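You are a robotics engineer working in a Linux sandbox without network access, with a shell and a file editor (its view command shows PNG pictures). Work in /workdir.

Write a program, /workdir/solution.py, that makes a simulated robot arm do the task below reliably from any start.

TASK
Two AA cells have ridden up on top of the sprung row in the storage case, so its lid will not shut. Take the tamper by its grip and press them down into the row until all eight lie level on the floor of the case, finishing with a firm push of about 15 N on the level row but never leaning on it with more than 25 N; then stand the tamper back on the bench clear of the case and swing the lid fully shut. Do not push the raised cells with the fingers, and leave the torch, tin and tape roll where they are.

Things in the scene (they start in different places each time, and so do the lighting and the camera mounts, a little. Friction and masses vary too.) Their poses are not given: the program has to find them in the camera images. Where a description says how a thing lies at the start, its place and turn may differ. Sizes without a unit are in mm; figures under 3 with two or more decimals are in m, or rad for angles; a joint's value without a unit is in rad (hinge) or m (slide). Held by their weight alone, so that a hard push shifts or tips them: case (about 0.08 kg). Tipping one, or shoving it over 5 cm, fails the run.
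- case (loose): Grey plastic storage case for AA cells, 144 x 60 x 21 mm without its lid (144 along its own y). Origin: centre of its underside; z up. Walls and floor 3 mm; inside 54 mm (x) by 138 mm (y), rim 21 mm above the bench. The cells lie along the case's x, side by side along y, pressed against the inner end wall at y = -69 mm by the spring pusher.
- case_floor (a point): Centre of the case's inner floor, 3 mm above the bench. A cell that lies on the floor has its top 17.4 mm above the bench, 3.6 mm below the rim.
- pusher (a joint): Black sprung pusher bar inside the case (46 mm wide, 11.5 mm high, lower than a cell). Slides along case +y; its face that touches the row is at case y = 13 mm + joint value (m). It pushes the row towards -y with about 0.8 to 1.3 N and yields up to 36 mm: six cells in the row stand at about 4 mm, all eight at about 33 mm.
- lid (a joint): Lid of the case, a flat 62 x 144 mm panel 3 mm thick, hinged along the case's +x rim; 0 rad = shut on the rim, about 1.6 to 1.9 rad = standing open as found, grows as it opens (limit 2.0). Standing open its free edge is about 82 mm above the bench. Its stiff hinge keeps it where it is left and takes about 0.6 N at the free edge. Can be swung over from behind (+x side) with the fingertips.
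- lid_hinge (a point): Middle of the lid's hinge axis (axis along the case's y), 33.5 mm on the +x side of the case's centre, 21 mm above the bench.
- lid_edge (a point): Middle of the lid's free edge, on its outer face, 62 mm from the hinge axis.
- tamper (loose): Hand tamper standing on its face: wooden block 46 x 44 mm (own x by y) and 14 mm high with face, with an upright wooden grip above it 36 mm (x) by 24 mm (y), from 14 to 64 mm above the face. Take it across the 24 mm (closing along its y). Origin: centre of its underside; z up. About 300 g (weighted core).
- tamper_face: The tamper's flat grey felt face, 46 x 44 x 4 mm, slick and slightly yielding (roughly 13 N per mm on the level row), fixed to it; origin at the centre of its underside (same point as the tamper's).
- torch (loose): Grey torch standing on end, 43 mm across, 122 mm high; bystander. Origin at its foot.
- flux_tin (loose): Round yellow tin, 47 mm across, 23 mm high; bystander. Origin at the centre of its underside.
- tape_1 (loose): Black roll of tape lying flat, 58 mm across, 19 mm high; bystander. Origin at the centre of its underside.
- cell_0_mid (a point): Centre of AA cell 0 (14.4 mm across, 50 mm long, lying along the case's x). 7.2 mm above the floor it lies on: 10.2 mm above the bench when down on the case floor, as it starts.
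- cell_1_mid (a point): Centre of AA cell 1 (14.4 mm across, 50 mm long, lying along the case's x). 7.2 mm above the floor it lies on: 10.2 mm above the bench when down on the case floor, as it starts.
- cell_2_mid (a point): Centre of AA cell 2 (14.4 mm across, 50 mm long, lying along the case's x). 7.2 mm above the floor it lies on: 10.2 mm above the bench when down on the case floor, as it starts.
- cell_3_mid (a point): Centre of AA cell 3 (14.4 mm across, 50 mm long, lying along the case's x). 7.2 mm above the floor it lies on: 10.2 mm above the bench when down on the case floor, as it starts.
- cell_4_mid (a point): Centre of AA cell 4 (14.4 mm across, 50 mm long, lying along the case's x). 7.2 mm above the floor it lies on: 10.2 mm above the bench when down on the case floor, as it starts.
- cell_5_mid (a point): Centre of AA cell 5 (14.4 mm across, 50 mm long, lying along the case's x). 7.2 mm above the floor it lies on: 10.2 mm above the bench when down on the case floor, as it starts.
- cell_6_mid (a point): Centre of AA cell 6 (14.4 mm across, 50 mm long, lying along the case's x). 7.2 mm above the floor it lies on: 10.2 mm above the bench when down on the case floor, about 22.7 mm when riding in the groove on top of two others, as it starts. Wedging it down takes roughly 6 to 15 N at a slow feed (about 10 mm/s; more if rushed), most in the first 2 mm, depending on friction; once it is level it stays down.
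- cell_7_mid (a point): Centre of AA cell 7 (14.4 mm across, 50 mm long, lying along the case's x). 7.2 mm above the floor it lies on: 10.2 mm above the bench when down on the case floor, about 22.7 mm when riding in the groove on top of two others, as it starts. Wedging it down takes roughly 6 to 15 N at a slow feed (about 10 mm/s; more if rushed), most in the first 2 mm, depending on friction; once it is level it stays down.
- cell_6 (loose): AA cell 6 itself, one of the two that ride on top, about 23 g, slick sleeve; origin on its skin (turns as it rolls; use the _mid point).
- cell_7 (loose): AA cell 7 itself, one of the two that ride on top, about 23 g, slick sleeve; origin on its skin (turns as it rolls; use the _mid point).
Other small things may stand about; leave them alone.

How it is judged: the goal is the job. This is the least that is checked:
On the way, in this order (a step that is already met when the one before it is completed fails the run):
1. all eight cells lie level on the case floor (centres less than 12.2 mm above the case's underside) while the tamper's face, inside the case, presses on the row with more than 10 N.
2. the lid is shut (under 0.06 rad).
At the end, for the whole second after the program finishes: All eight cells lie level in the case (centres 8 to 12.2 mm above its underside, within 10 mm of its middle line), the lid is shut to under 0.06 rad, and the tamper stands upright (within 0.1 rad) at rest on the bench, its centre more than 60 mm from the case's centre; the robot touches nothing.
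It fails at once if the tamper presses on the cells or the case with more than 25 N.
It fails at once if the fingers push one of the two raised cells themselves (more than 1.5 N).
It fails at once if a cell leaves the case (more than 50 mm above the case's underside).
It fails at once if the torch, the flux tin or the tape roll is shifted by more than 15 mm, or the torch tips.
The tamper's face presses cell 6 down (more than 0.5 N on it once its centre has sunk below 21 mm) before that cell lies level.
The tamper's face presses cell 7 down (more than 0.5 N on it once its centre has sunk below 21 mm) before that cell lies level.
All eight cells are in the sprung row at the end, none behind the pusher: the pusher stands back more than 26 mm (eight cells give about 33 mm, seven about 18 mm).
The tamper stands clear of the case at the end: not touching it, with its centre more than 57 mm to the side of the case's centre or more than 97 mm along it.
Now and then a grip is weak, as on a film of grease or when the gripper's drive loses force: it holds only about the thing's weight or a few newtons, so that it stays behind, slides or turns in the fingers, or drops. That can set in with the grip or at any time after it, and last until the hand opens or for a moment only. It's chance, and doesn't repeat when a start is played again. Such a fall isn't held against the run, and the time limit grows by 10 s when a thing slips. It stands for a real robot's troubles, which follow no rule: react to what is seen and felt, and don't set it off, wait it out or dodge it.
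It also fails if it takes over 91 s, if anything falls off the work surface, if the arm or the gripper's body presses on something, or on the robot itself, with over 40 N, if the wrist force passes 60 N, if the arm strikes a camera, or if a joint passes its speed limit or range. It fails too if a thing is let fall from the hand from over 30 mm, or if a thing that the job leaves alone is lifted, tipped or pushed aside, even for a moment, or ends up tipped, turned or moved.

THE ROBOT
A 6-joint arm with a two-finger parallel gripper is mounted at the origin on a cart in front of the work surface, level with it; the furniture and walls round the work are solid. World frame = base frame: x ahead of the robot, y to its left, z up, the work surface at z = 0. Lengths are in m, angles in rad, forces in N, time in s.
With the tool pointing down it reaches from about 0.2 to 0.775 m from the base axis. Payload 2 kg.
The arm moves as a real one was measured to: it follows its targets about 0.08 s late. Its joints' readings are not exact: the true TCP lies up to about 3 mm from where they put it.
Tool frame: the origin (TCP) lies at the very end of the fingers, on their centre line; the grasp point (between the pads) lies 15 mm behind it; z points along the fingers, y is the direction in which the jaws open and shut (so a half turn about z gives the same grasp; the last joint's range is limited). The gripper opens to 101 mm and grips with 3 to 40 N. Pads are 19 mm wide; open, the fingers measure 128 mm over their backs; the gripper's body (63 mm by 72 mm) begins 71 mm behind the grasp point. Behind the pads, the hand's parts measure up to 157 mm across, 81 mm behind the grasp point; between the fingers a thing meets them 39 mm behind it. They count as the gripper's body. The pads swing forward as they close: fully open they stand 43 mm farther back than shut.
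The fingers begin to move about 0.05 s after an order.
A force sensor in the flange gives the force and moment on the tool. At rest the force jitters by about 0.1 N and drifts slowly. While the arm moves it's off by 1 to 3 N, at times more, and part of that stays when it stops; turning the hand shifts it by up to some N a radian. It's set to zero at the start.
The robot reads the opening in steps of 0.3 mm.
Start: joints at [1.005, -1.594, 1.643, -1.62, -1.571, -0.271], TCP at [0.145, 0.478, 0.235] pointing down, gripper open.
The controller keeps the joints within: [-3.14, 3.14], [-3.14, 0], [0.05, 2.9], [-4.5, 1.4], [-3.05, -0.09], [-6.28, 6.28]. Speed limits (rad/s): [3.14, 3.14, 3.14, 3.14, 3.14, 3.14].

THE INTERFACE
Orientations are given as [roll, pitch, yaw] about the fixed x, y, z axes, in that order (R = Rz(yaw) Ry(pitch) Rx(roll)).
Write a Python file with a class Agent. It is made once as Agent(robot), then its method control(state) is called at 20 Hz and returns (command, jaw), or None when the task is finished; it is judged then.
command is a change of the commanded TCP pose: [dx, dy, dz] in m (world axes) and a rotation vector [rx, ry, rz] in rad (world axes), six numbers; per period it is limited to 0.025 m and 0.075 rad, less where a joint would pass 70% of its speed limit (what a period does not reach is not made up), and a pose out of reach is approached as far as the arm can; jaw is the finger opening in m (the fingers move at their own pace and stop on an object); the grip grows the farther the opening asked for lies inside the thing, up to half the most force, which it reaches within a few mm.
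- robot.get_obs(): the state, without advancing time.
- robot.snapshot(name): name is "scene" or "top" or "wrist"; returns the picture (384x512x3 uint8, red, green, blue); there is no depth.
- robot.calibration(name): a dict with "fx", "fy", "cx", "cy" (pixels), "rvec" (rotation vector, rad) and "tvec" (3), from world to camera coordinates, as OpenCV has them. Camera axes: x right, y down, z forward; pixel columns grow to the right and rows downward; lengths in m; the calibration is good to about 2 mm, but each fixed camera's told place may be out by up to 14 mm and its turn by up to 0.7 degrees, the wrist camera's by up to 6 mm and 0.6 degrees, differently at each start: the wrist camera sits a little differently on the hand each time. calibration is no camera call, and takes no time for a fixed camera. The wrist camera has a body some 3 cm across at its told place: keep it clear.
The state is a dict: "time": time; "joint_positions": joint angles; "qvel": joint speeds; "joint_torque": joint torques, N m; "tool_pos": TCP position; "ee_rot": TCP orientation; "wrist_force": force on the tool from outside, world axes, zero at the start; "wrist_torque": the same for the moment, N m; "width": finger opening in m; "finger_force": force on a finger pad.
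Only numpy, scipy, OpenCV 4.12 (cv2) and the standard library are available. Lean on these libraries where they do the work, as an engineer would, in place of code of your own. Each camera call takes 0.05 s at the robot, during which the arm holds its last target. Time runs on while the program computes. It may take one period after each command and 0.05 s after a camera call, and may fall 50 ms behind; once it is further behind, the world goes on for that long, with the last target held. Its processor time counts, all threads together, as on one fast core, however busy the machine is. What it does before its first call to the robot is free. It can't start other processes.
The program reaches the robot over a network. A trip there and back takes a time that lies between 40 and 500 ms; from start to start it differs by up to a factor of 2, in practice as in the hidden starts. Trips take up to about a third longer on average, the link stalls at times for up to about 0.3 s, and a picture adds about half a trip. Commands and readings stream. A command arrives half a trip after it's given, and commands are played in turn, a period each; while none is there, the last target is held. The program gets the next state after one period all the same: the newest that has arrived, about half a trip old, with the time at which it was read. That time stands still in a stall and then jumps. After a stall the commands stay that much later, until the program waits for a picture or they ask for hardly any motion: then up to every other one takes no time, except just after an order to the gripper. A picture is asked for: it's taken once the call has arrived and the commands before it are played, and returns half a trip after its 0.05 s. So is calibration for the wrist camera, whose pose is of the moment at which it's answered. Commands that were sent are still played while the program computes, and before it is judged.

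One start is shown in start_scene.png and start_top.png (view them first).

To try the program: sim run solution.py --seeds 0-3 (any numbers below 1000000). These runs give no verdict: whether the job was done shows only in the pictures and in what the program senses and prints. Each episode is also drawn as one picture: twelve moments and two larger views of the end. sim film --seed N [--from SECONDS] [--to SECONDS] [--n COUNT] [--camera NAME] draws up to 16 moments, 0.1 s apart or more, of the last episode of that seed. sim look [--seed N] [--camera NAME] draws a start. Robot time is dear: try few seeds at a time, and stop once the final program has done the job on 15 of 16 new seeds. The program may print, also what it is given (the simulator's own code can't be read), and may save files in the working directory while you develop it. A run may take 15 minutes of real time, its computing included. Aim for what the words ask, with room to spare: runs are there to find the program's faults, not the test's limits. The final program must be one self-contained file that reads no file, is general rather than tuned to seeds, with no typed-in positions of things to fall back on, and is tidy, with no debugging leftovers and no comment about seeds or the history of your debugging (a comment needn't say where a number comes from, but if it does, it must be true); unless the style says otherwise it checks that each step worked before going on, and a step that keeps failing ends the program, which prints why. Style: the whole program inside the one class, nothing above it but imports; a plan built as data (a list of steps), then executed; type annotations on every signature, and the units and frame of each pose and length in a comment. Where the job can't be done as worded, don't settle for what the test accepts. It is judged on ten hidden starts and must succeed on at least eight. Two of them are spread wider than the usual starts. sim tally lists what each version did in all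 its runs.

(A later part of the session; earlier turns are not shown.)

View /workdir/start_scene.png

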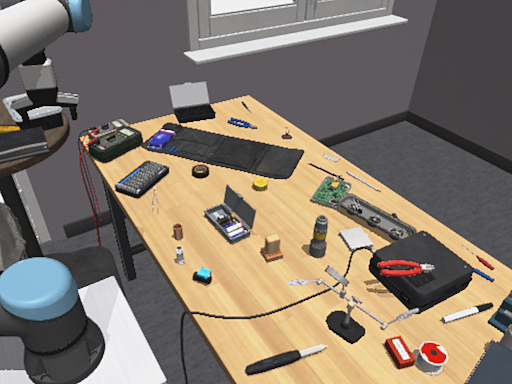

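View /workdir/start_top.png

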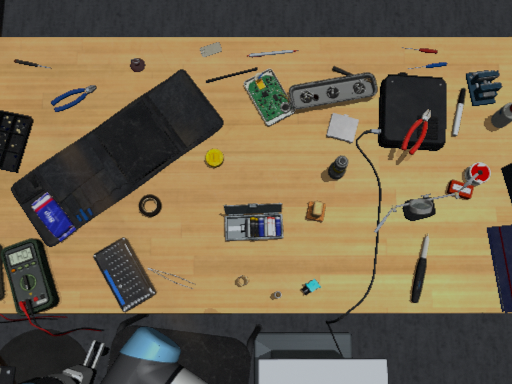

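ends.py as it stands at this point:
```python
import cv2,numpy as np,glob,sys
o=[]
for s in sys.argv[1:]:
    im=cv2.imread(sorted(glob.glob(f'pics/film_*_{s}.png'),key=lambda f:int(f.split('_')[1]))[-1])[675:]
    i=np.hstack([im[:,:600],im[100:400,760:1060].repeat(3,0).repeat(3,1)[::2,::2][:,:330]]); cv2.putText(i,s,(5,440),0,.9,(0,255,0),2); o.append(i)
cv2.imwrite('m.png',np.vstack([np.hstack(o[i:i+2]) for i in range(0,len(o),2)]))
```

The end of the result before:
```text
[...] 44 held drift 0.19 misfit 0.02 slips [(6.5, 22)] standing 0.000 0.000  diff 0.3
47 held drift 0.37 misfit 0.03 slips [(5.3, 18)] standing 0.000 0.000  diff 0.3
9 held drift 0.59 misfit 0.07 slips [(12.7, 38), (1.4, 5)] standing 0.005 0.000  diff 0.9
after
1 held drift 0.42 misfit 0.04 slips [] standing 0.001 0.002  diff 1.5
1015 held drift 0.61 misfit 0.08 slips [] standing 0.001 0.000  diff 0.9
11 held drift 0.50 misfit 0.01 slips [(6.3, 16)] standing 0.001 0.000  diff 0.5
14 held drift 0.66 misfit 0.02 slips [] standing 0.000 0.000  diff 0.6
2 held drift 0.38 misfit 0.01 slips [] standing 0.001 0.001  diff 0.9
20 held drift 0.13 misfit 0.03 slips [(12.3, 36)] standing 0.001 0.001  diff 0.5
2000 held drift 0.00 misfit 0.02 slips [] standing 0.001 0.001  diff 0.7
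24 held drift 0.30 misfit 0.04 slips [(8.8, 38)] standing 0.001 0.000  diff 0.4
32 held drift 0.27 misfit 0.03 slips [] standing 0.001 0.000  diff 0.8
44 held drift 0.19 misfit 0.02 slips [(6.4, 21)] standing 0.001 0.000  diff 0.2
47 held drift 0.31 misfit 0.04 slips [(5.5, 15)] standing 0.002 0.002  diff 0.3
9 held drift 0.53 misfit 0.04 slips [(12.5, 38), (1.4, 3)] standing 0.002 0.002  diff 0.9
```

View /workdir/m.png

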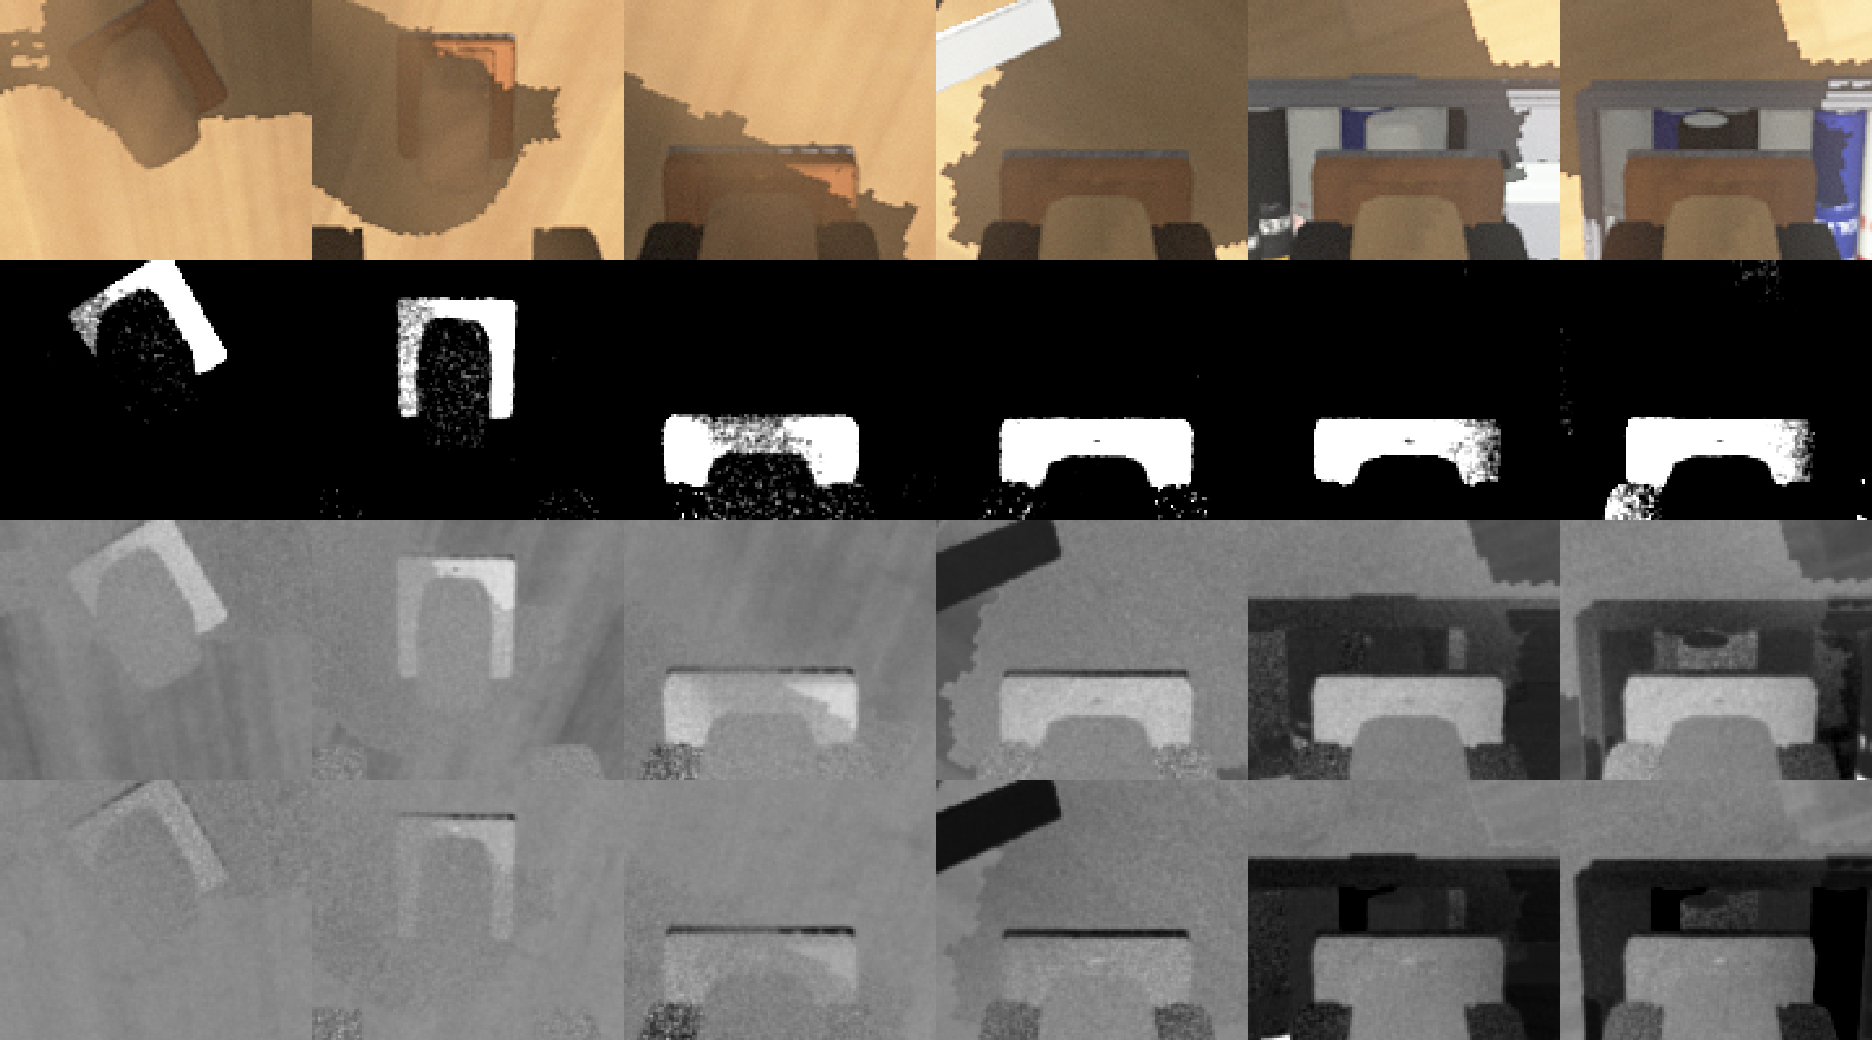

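```bash
cd /workdir; sim run solution.py --seeds 2000 | grep -v drawn; sim run solution.py --seeds 3000-3007 | grep -v drawn; sim tally | tail -1; python3 ends.py $(seq 3000 3007)
```

View /workdir/m.png

```text
seed 2000: ran (52.6 s, 0.53 s of it while the program computed)
  peaks (forces smoothed over 0.04 s; joint_speed as a share of its limit): {'wrist_N': 12.48, 'joint_speed': 0.44}
  printed:
    Done: the row is level, the tamper stands aside and the lid is shut.
1 run
seed 3000: ran (52.26 s, 0.75 s of it while the program computed)
  peaks (forces smoothed over 0.04 s; joint_speed as a share of its limit): {'wrist_N': 11.54, 'joint_speed': 0.44}
  printed:
    Done: the row is level, the tamper stands aside and the lid is shut.
seed 3001: ran (50.04 s, 0.69 s of it while the program computed)
  peaks (forces smoothed over 0.04 s; joint_speed as a share of its limit): {'wrist_N': 11.68, 'joint_speed': 0.49}
  printed:
    Done: the row is level, the tamper stands aside and the lid is shut.
seed 3002: ran (52.71 s, 0.78 s of it while the program computed)
  peaks (forces smoothed over 0.04 s; joint_speed as a share of its limit): {'wrist_N': 11.66, 'joint_speed': 0.48}
  printed:
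    Done: the row is level, the tamper stands aside and the lid is shut.
seed 3003: ran (55.61 s, 0.88 s of it while the program computed)
  peaks (forces smoothed over 0.04 s; joint_speed as a share of its limit): {'wrist_N': 12.16, 'joint_speed': 0.49}
  printed:
    Done: the row is level, the tamper stands aside and the lid is shut.
seed 3004: ran (53.11 s, 1.2 s of it while the program computed)
  peaks (forces smoothed over 0.04 s; joint_speed as a share of its limit): {'wrist_N': 11.94, 'joint_speed': 0.44}
  printed:
    Done: the row is level, the tamper stands aside and the lid is shut.
seed 3005: ran (59.41 s, 0.73 s of it while the program computed)
  peaks (forces smoothed over 0.04 s; joint_speed as a share of its limit): {'wrist_N': 13.66, 'joint_speed': 0.44}
  printed:
    Done: the row is level, the tamper stands aside and the lid is shut.
seed 3006: ran (61.24 s, 0.95 s of it while the program computed)
  peaks (forces smoothed over 0.04 s; joint_speed as a share of its limit): {'wrist_N': 11.51, 'joint_speed': 0.44}
  printed:
    Done: the row is level, the tamper stands aside and the lid is shut.
seed 3007: ran (54.54 s, 0.95 s of it while the program computed)
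  peaks (forces smoothed over 0.04 s; joint_speed as a share of its limit): {'wrist_N': 11.34, 'joint_speed': 0.44}
  printed:
    Done: the row is level, the tamper stands aside and the lid is shut.
8 run
version 15, solution.py as it stands: 9 runs, on seeds 2000,3000-3007; peak wrist force 14 N, highest fall 0 mm, largest shift of a thing to be left alone 0 mm
```

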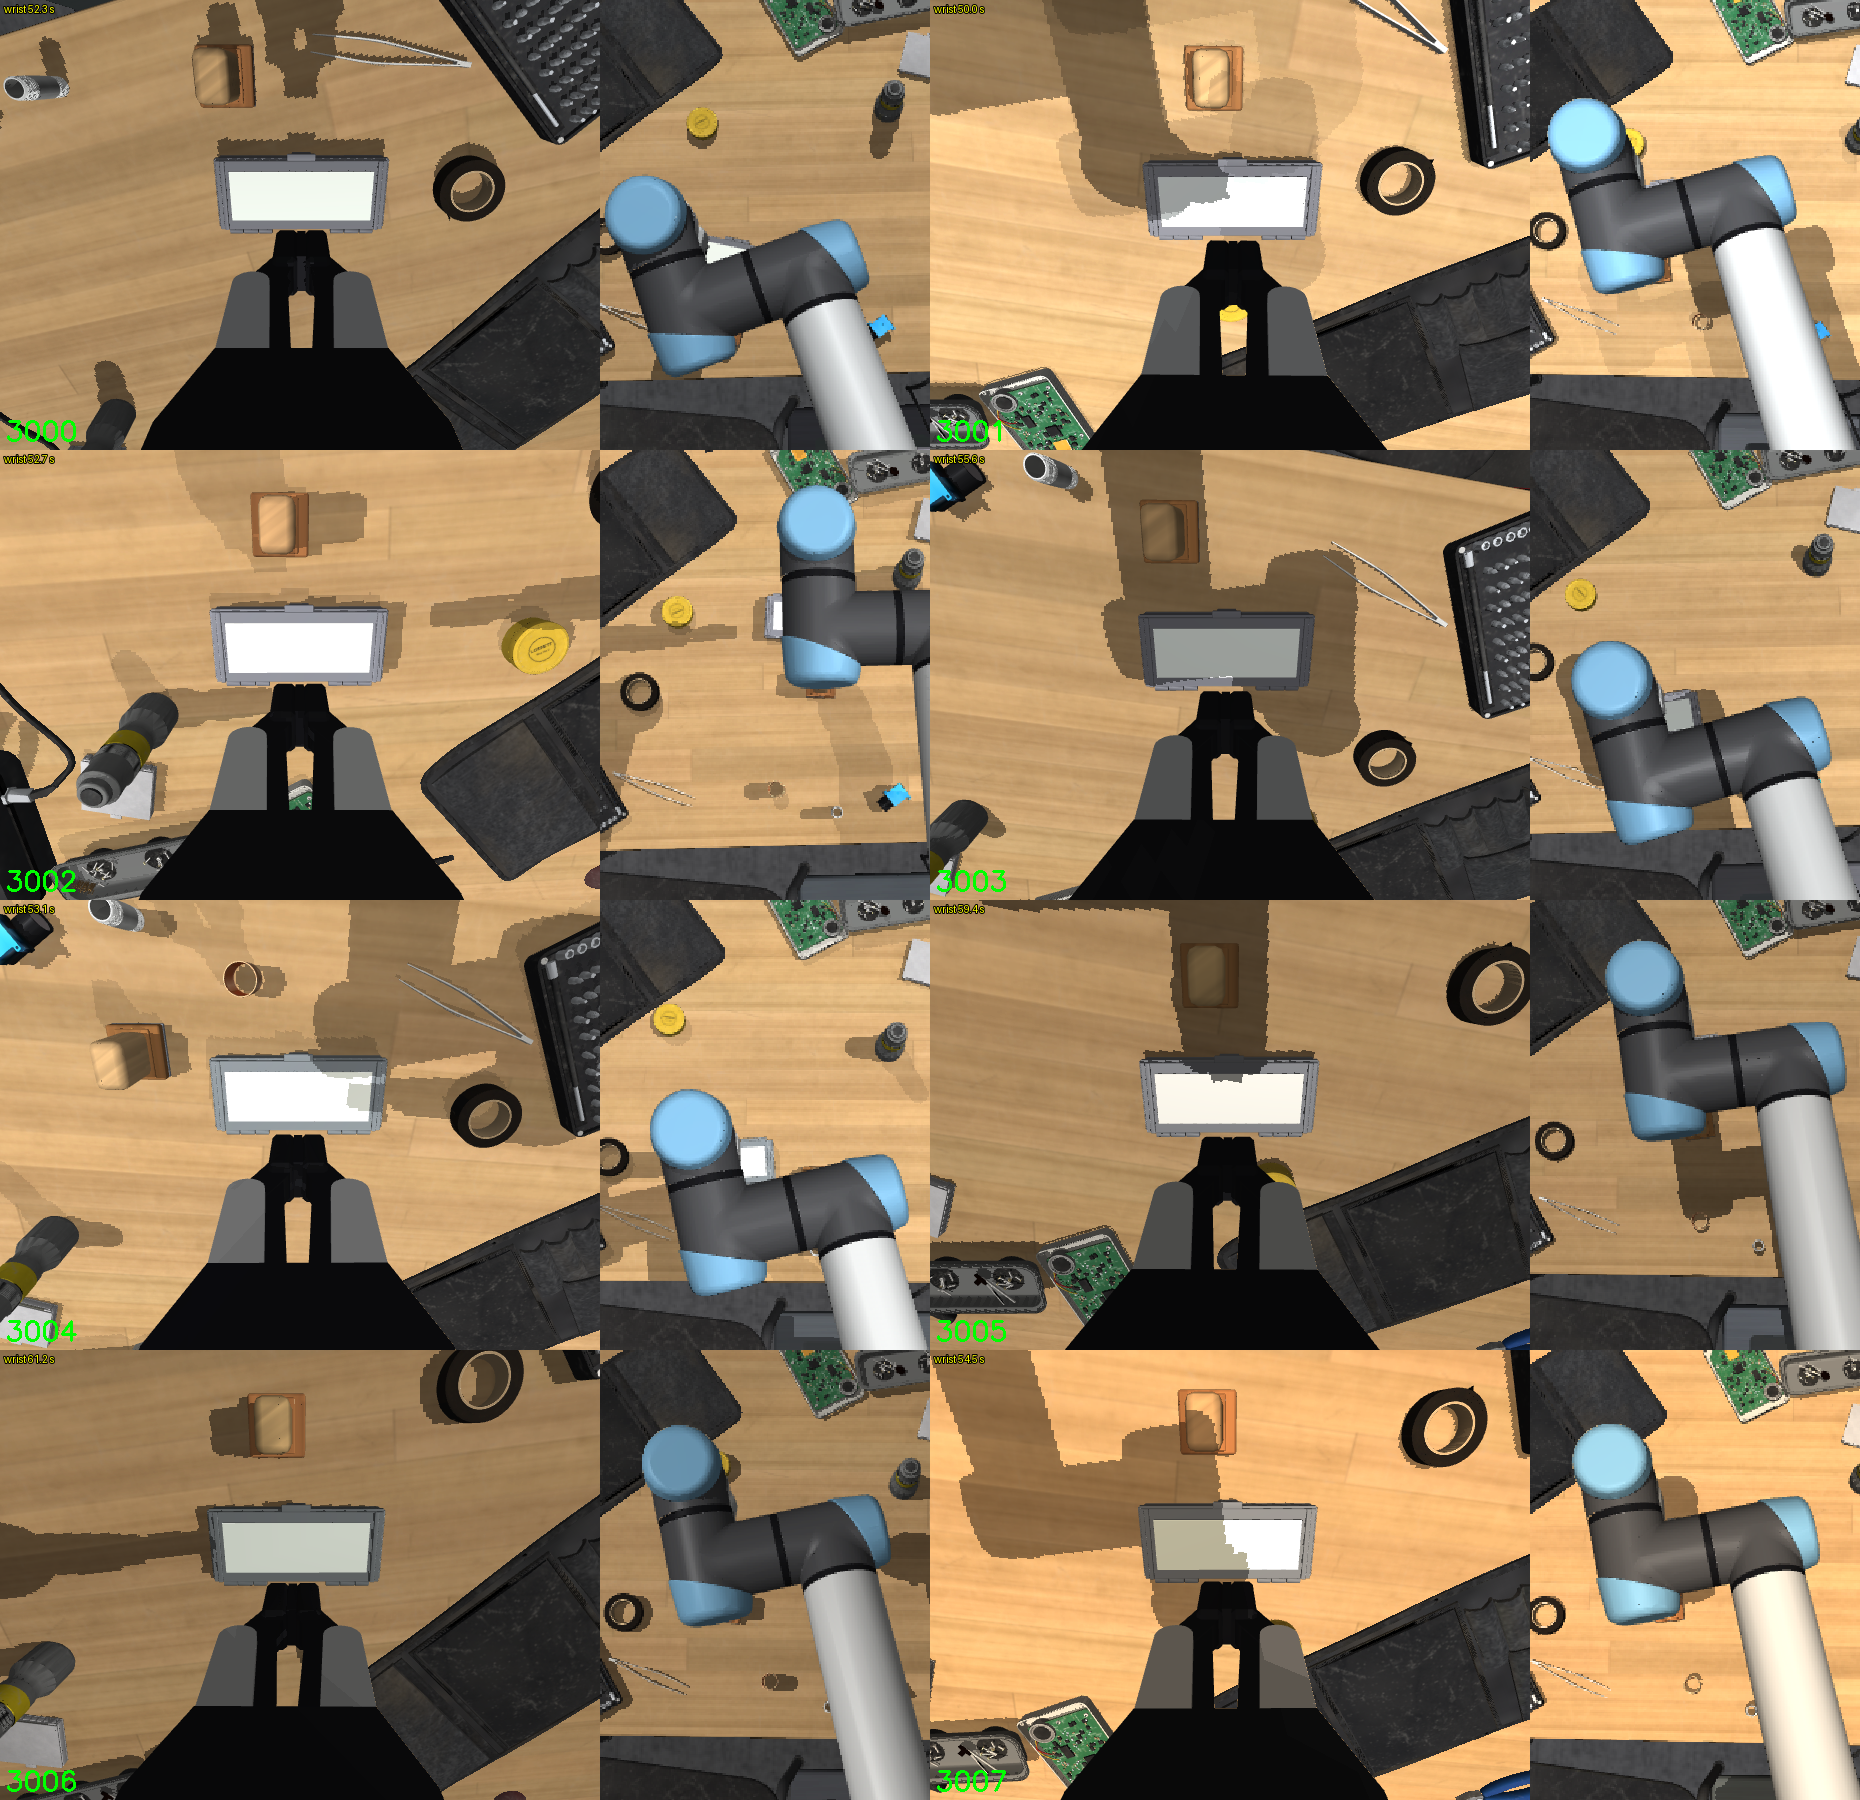

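```bash
cd /workdir; sim run solution.py --seeds 3008-3015 | grep -v drawn; sim tally | tail -3; python3 ends.py $(seq 3008 3015)
```

```text
seed 3008: ran (53.17 s, 0.75 s of it while the program computed)
  peaks (forces smoothed over 0.04 s; joint_speed as a share of its limit): {'wrist_N': 11.55, 'joint_speed': 0.52}
  printed:
    Done: the row is level, the tamper stands aside and the lid is shut.
seed 3009: ran (61.41 s, 0.92 s of it while the program computed)
  peaks (forces smoothed over 0.04 s; joint_speed as a share of its limit): {'wrist_N': 11.67, 'joint_speed': 0.44}
  printed:
    17.4 s: the tamper slips in the fingers
    Done: the row is level, the tamper stands aside and the lid is shut.
seed 3010: ran (57.02 s, 1.01 s of it while the program computed)
  peaks (forces smoothed over 0.04 s; joint_speed as a share of its limit): {'wrist_N': 10.96, 'joint_speed': 0.44}
  printed:
    Done: the row is level, the tamper stands aside and the lid is shut.
seed 3011: ran (50.14 s, 0.57 s of it while the program computed)
  peaks (forces smoothed over 0.04 s; joint_speed as a share of its limit): {'wrist_N': 11.56, 'joint_speed': 0.44}
  printed:
    Done: the row is level, the tamper stands aside and the lid is shut.
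seed 3012: ran (57.11 s, 0.74 s of it while the program computed)
  peaks (forces smoothed over 0.04 s; joint_speed as a share of its limit): {'wrist_N': 12.36, 'joint_speed': 0.44}
  printed:
    Done: the row is level, the tamper stands aside and the lid is shut.
seed 3013: ran (51.65 s, 0.67 s of it while the program computed)
  peaks (forces smoothed over 0.04 s; joint_speed as a share of its limit): {'wrist_N': 12.75, 'joint_speed': 0.45}
  printed:
    Done: the row is level, the tamper stands aside and the lid is shut.
seed 3014: ran (53.96 s, 0.82 s of it while the program computed)
  peaks (forces smoothed over 0.04 s; joint_speed as a share of its limit): {'wrist_N': 10.95, 'joint_speed': 0.47}
  printed:
    Done: the row is level, the tamper stands aside and the lid is shut.
seed 3015: ran (52.21 s, 0.92 s of it while the program computed)
  peaks (forces smoothed over 0.04 s; joint_speed as a share of its limit): {'wrist_N': 11.61, 'joint_speed': 0.45}
  printed:
    Done: the row is level, the tamper stands aside and the lid is shut.
8 run
version 13, solution.py: 10 runs, on seeds 47,1015,2000-2007; peak wrist force 15 N, highest fall 0 mm, largest shift of a thing to be left alone 0 mm
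version 14, dev.py: 1 runs, on seeds 2000; peak wrist force 11 N, highest fall 0 mm, largest shift of a thing to be left alone 0 mm
version 15, solution.py as it stands: 17 runs, on seeds 2000,3000-3015; peak wrist force 14 N, highest fall 0 mm, largest shift of a thing to be left alone 0 mm
```

View /workdir/m.png

```bash
cd /workdir; sim film --seed 3009 --from 14 --to 29 --n 16; sim tally; wc -l solution.py
```

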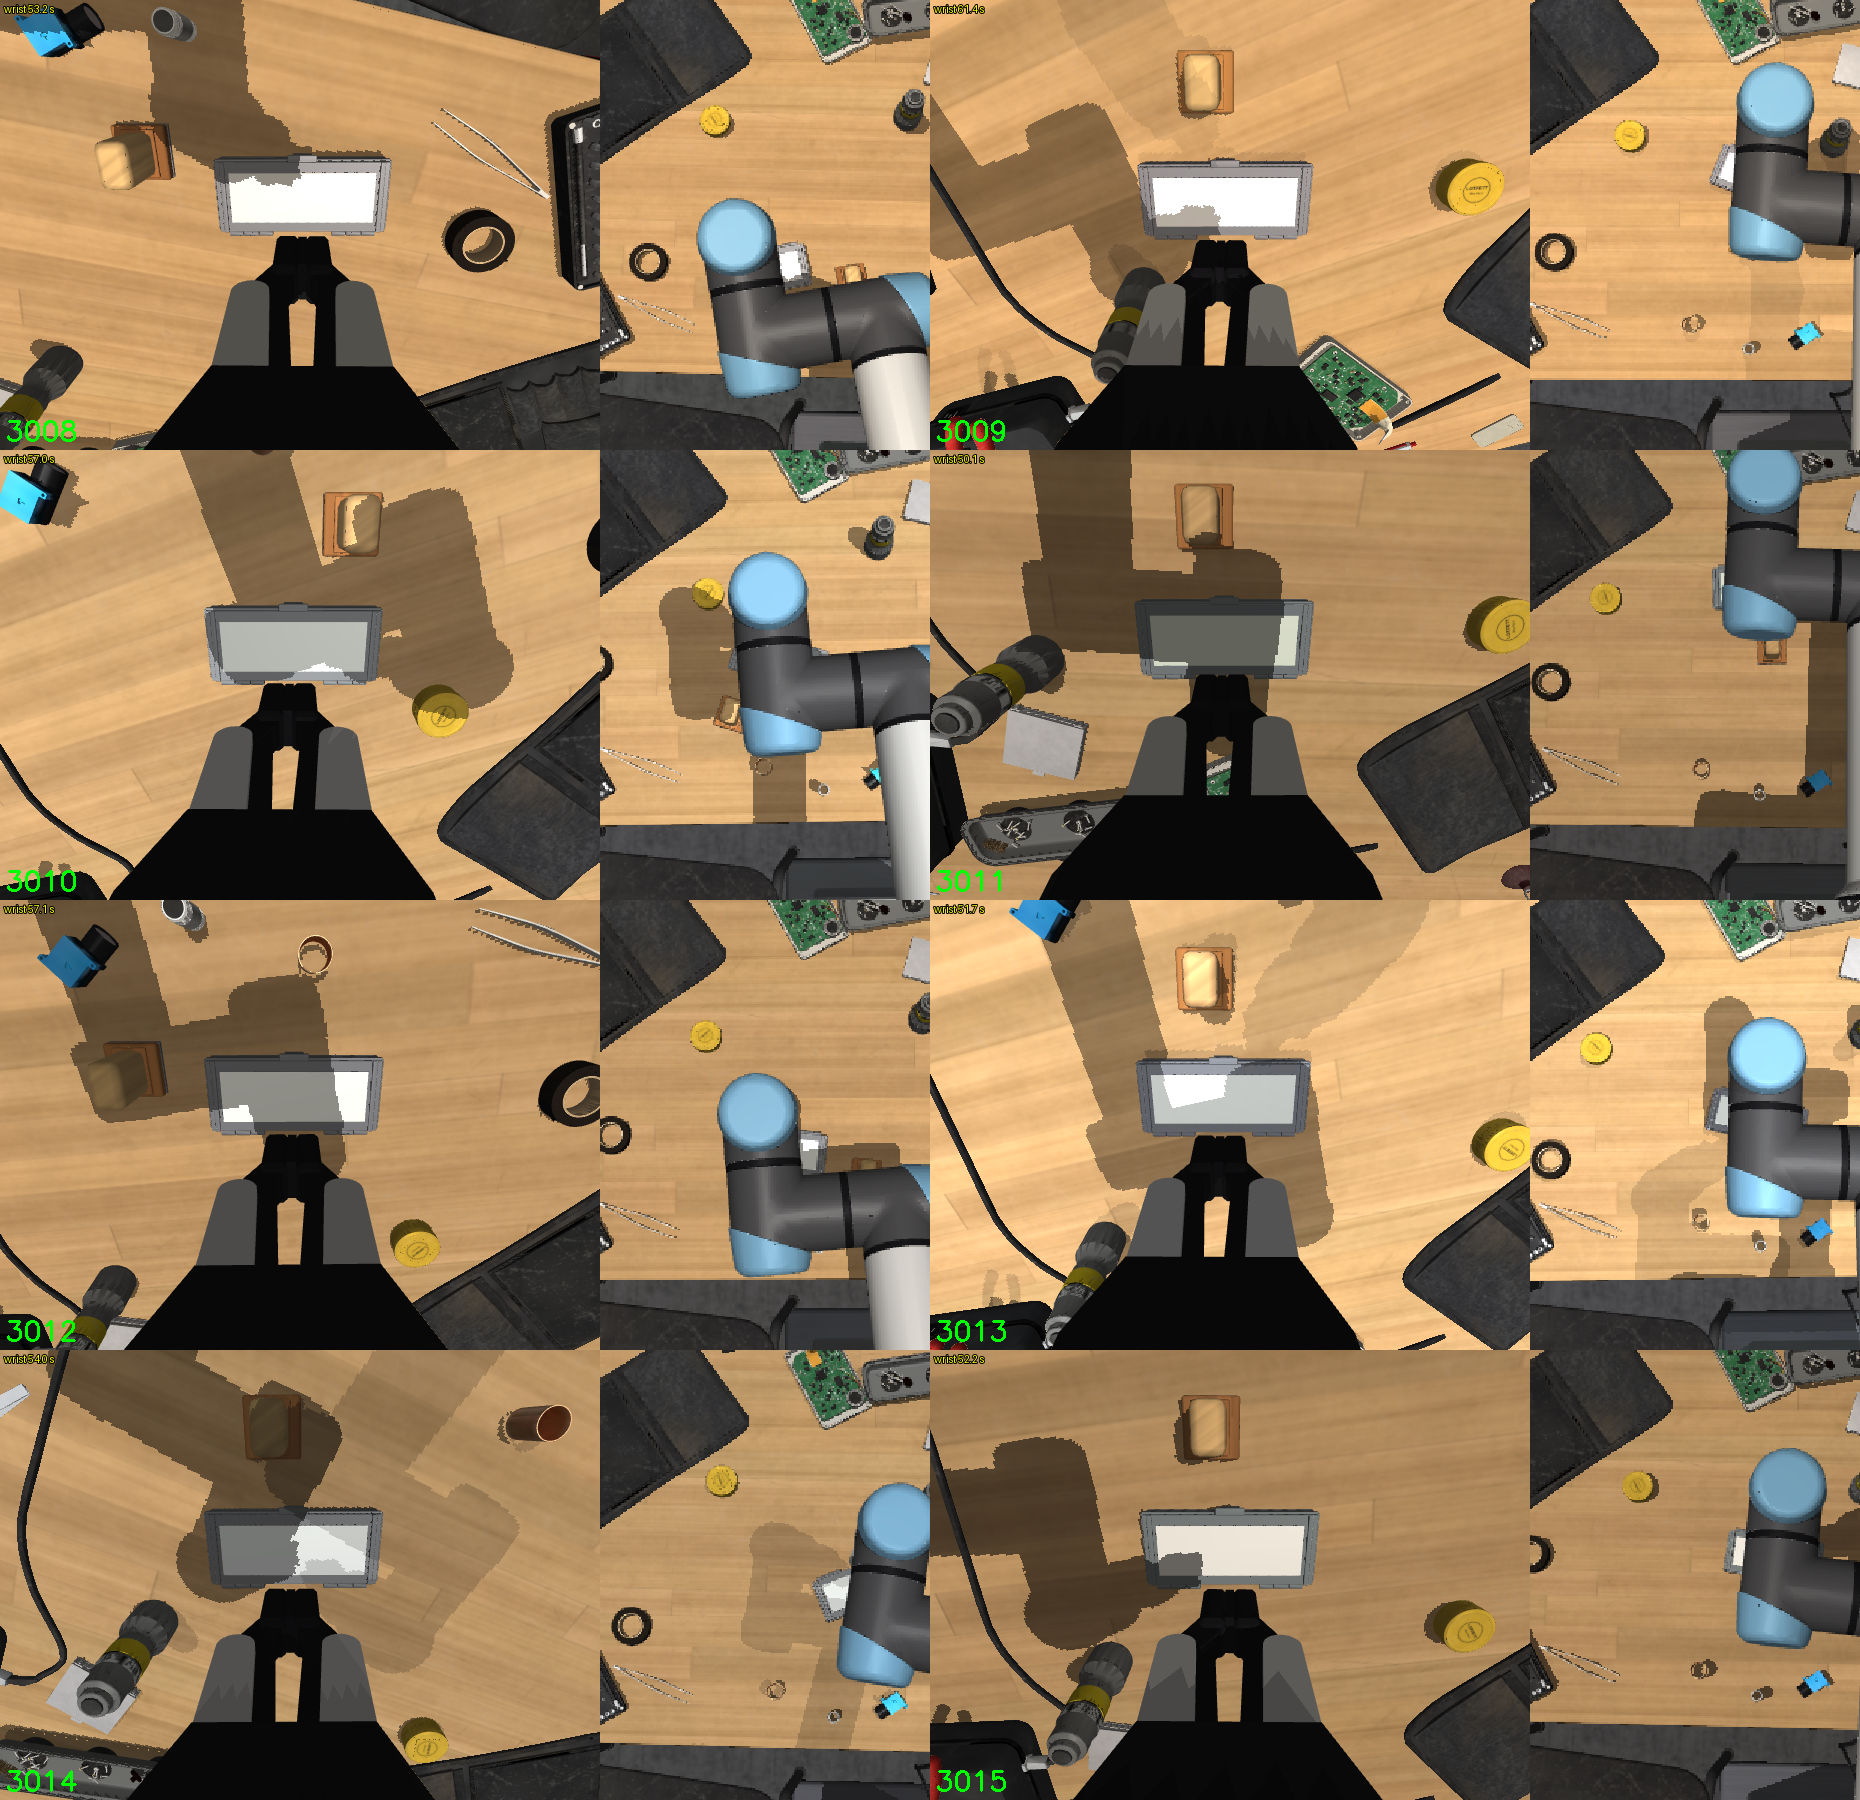

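```text
picture: /workdir/pics/part_15_3009.png
versions 1-3: 6 runs
version 4, dev.py: 3 runs, on seeds 2,14,32; peak wrist force 16 N, highest fall 2 mm, largest shift of a thing to be left alone 0 mm
version 5, dev.py: 1 runs, on seeds 24; peak wrist force 13 N, highest fall 6 mm, largest shift of a thing to be left alone 0 mm
version 6, dev.py: 1 runs, on seeds 20; peak wrist force 15 N, highest fall 14 mm, largest shift of a thing to be left alone 0 mm
version 7, dev.py: 1 runs, on seeds 47; peak wrist force 18 N, highest fall 7 mm, largest shift of a thing to be left alone 0 mm
version 8, dev.py: 1 runs, on seeds 44; peak wrist force 14 N, highest fall 0 mm, largest shift of a thing to be left alone 0 mm
version 9, dev.py: 1 runs, on seeds 11; peak wrist force 18 N, highest fall 6 mm, largest shift of a thing to be left alone 0 mm
version 10, dev.py: 1 runs, on seeds 9; peak wrist force 15 N, highest fall 26 mm, largest shift of a thing to be left alone 0 mm
version 11, solution.py: 16 runs, on seeds 1000-1015; peak wrist force 12 N, highest fall 0 mm, largest shift of a thing to be left alone 4 mm
version 12, dev.py: 1 runs, on seeds 1015; peak wrist force 12 N, highest fall 0 mm, largest shift of a thing to be left alone 4 mm
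version 13, solution.py: 10 runs, on seeds 47,1015,2000-2007; peak wrist force 15 N, highest fall 0 mm, largest shift of a thing to be left alone 0 mm
version 14, dev.py: 1 runs, on seeds 2000; peak wrist force 11 N, highest fall 0 mm, largest shift of a thing to be left alone 0 mm
version 15, solution.py as it stands: 17 runs, on seeds 2000,3000-3015; peak wrist force 14 N, highest fall 0 mm, largest shift of a thing to be left alone 0 mm
834 solution.py
```

View /workdir/pics/part_15_3009.png

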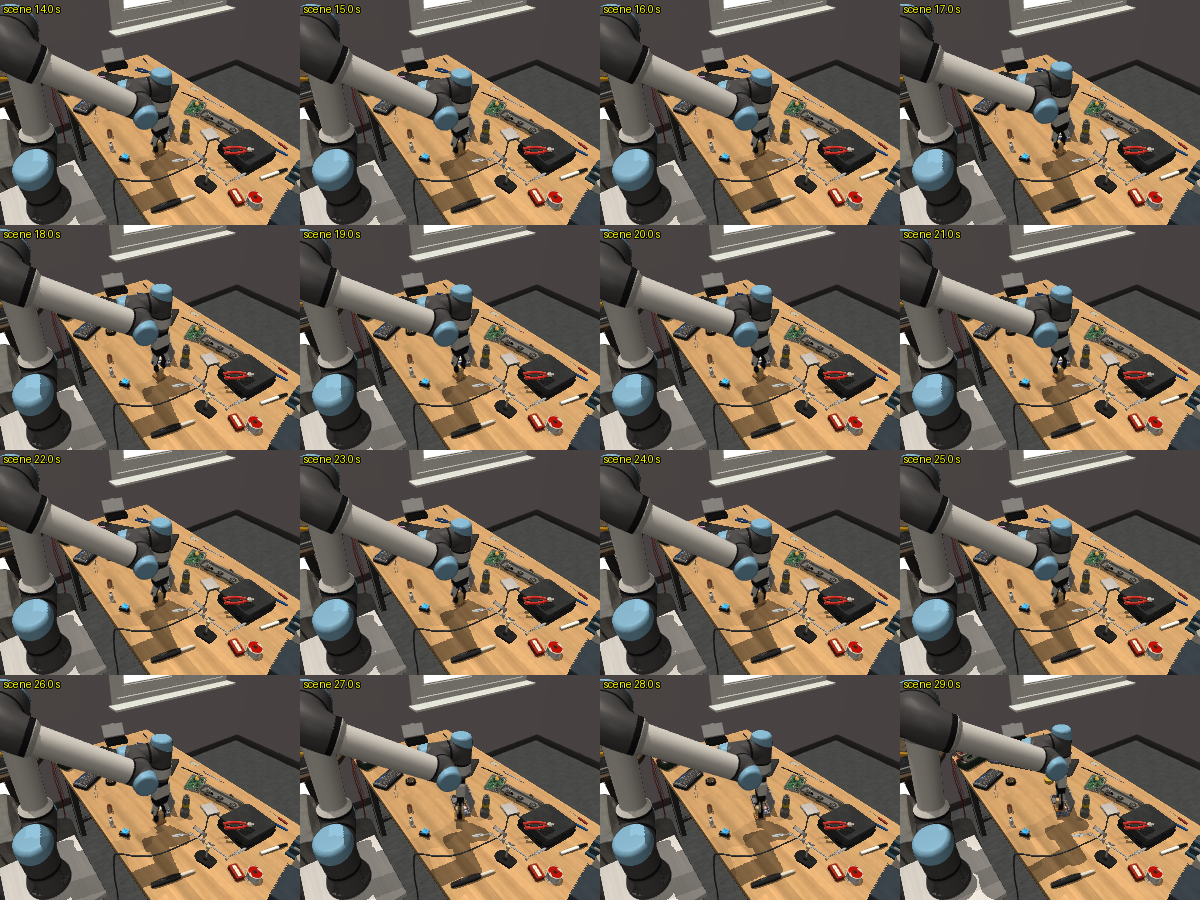

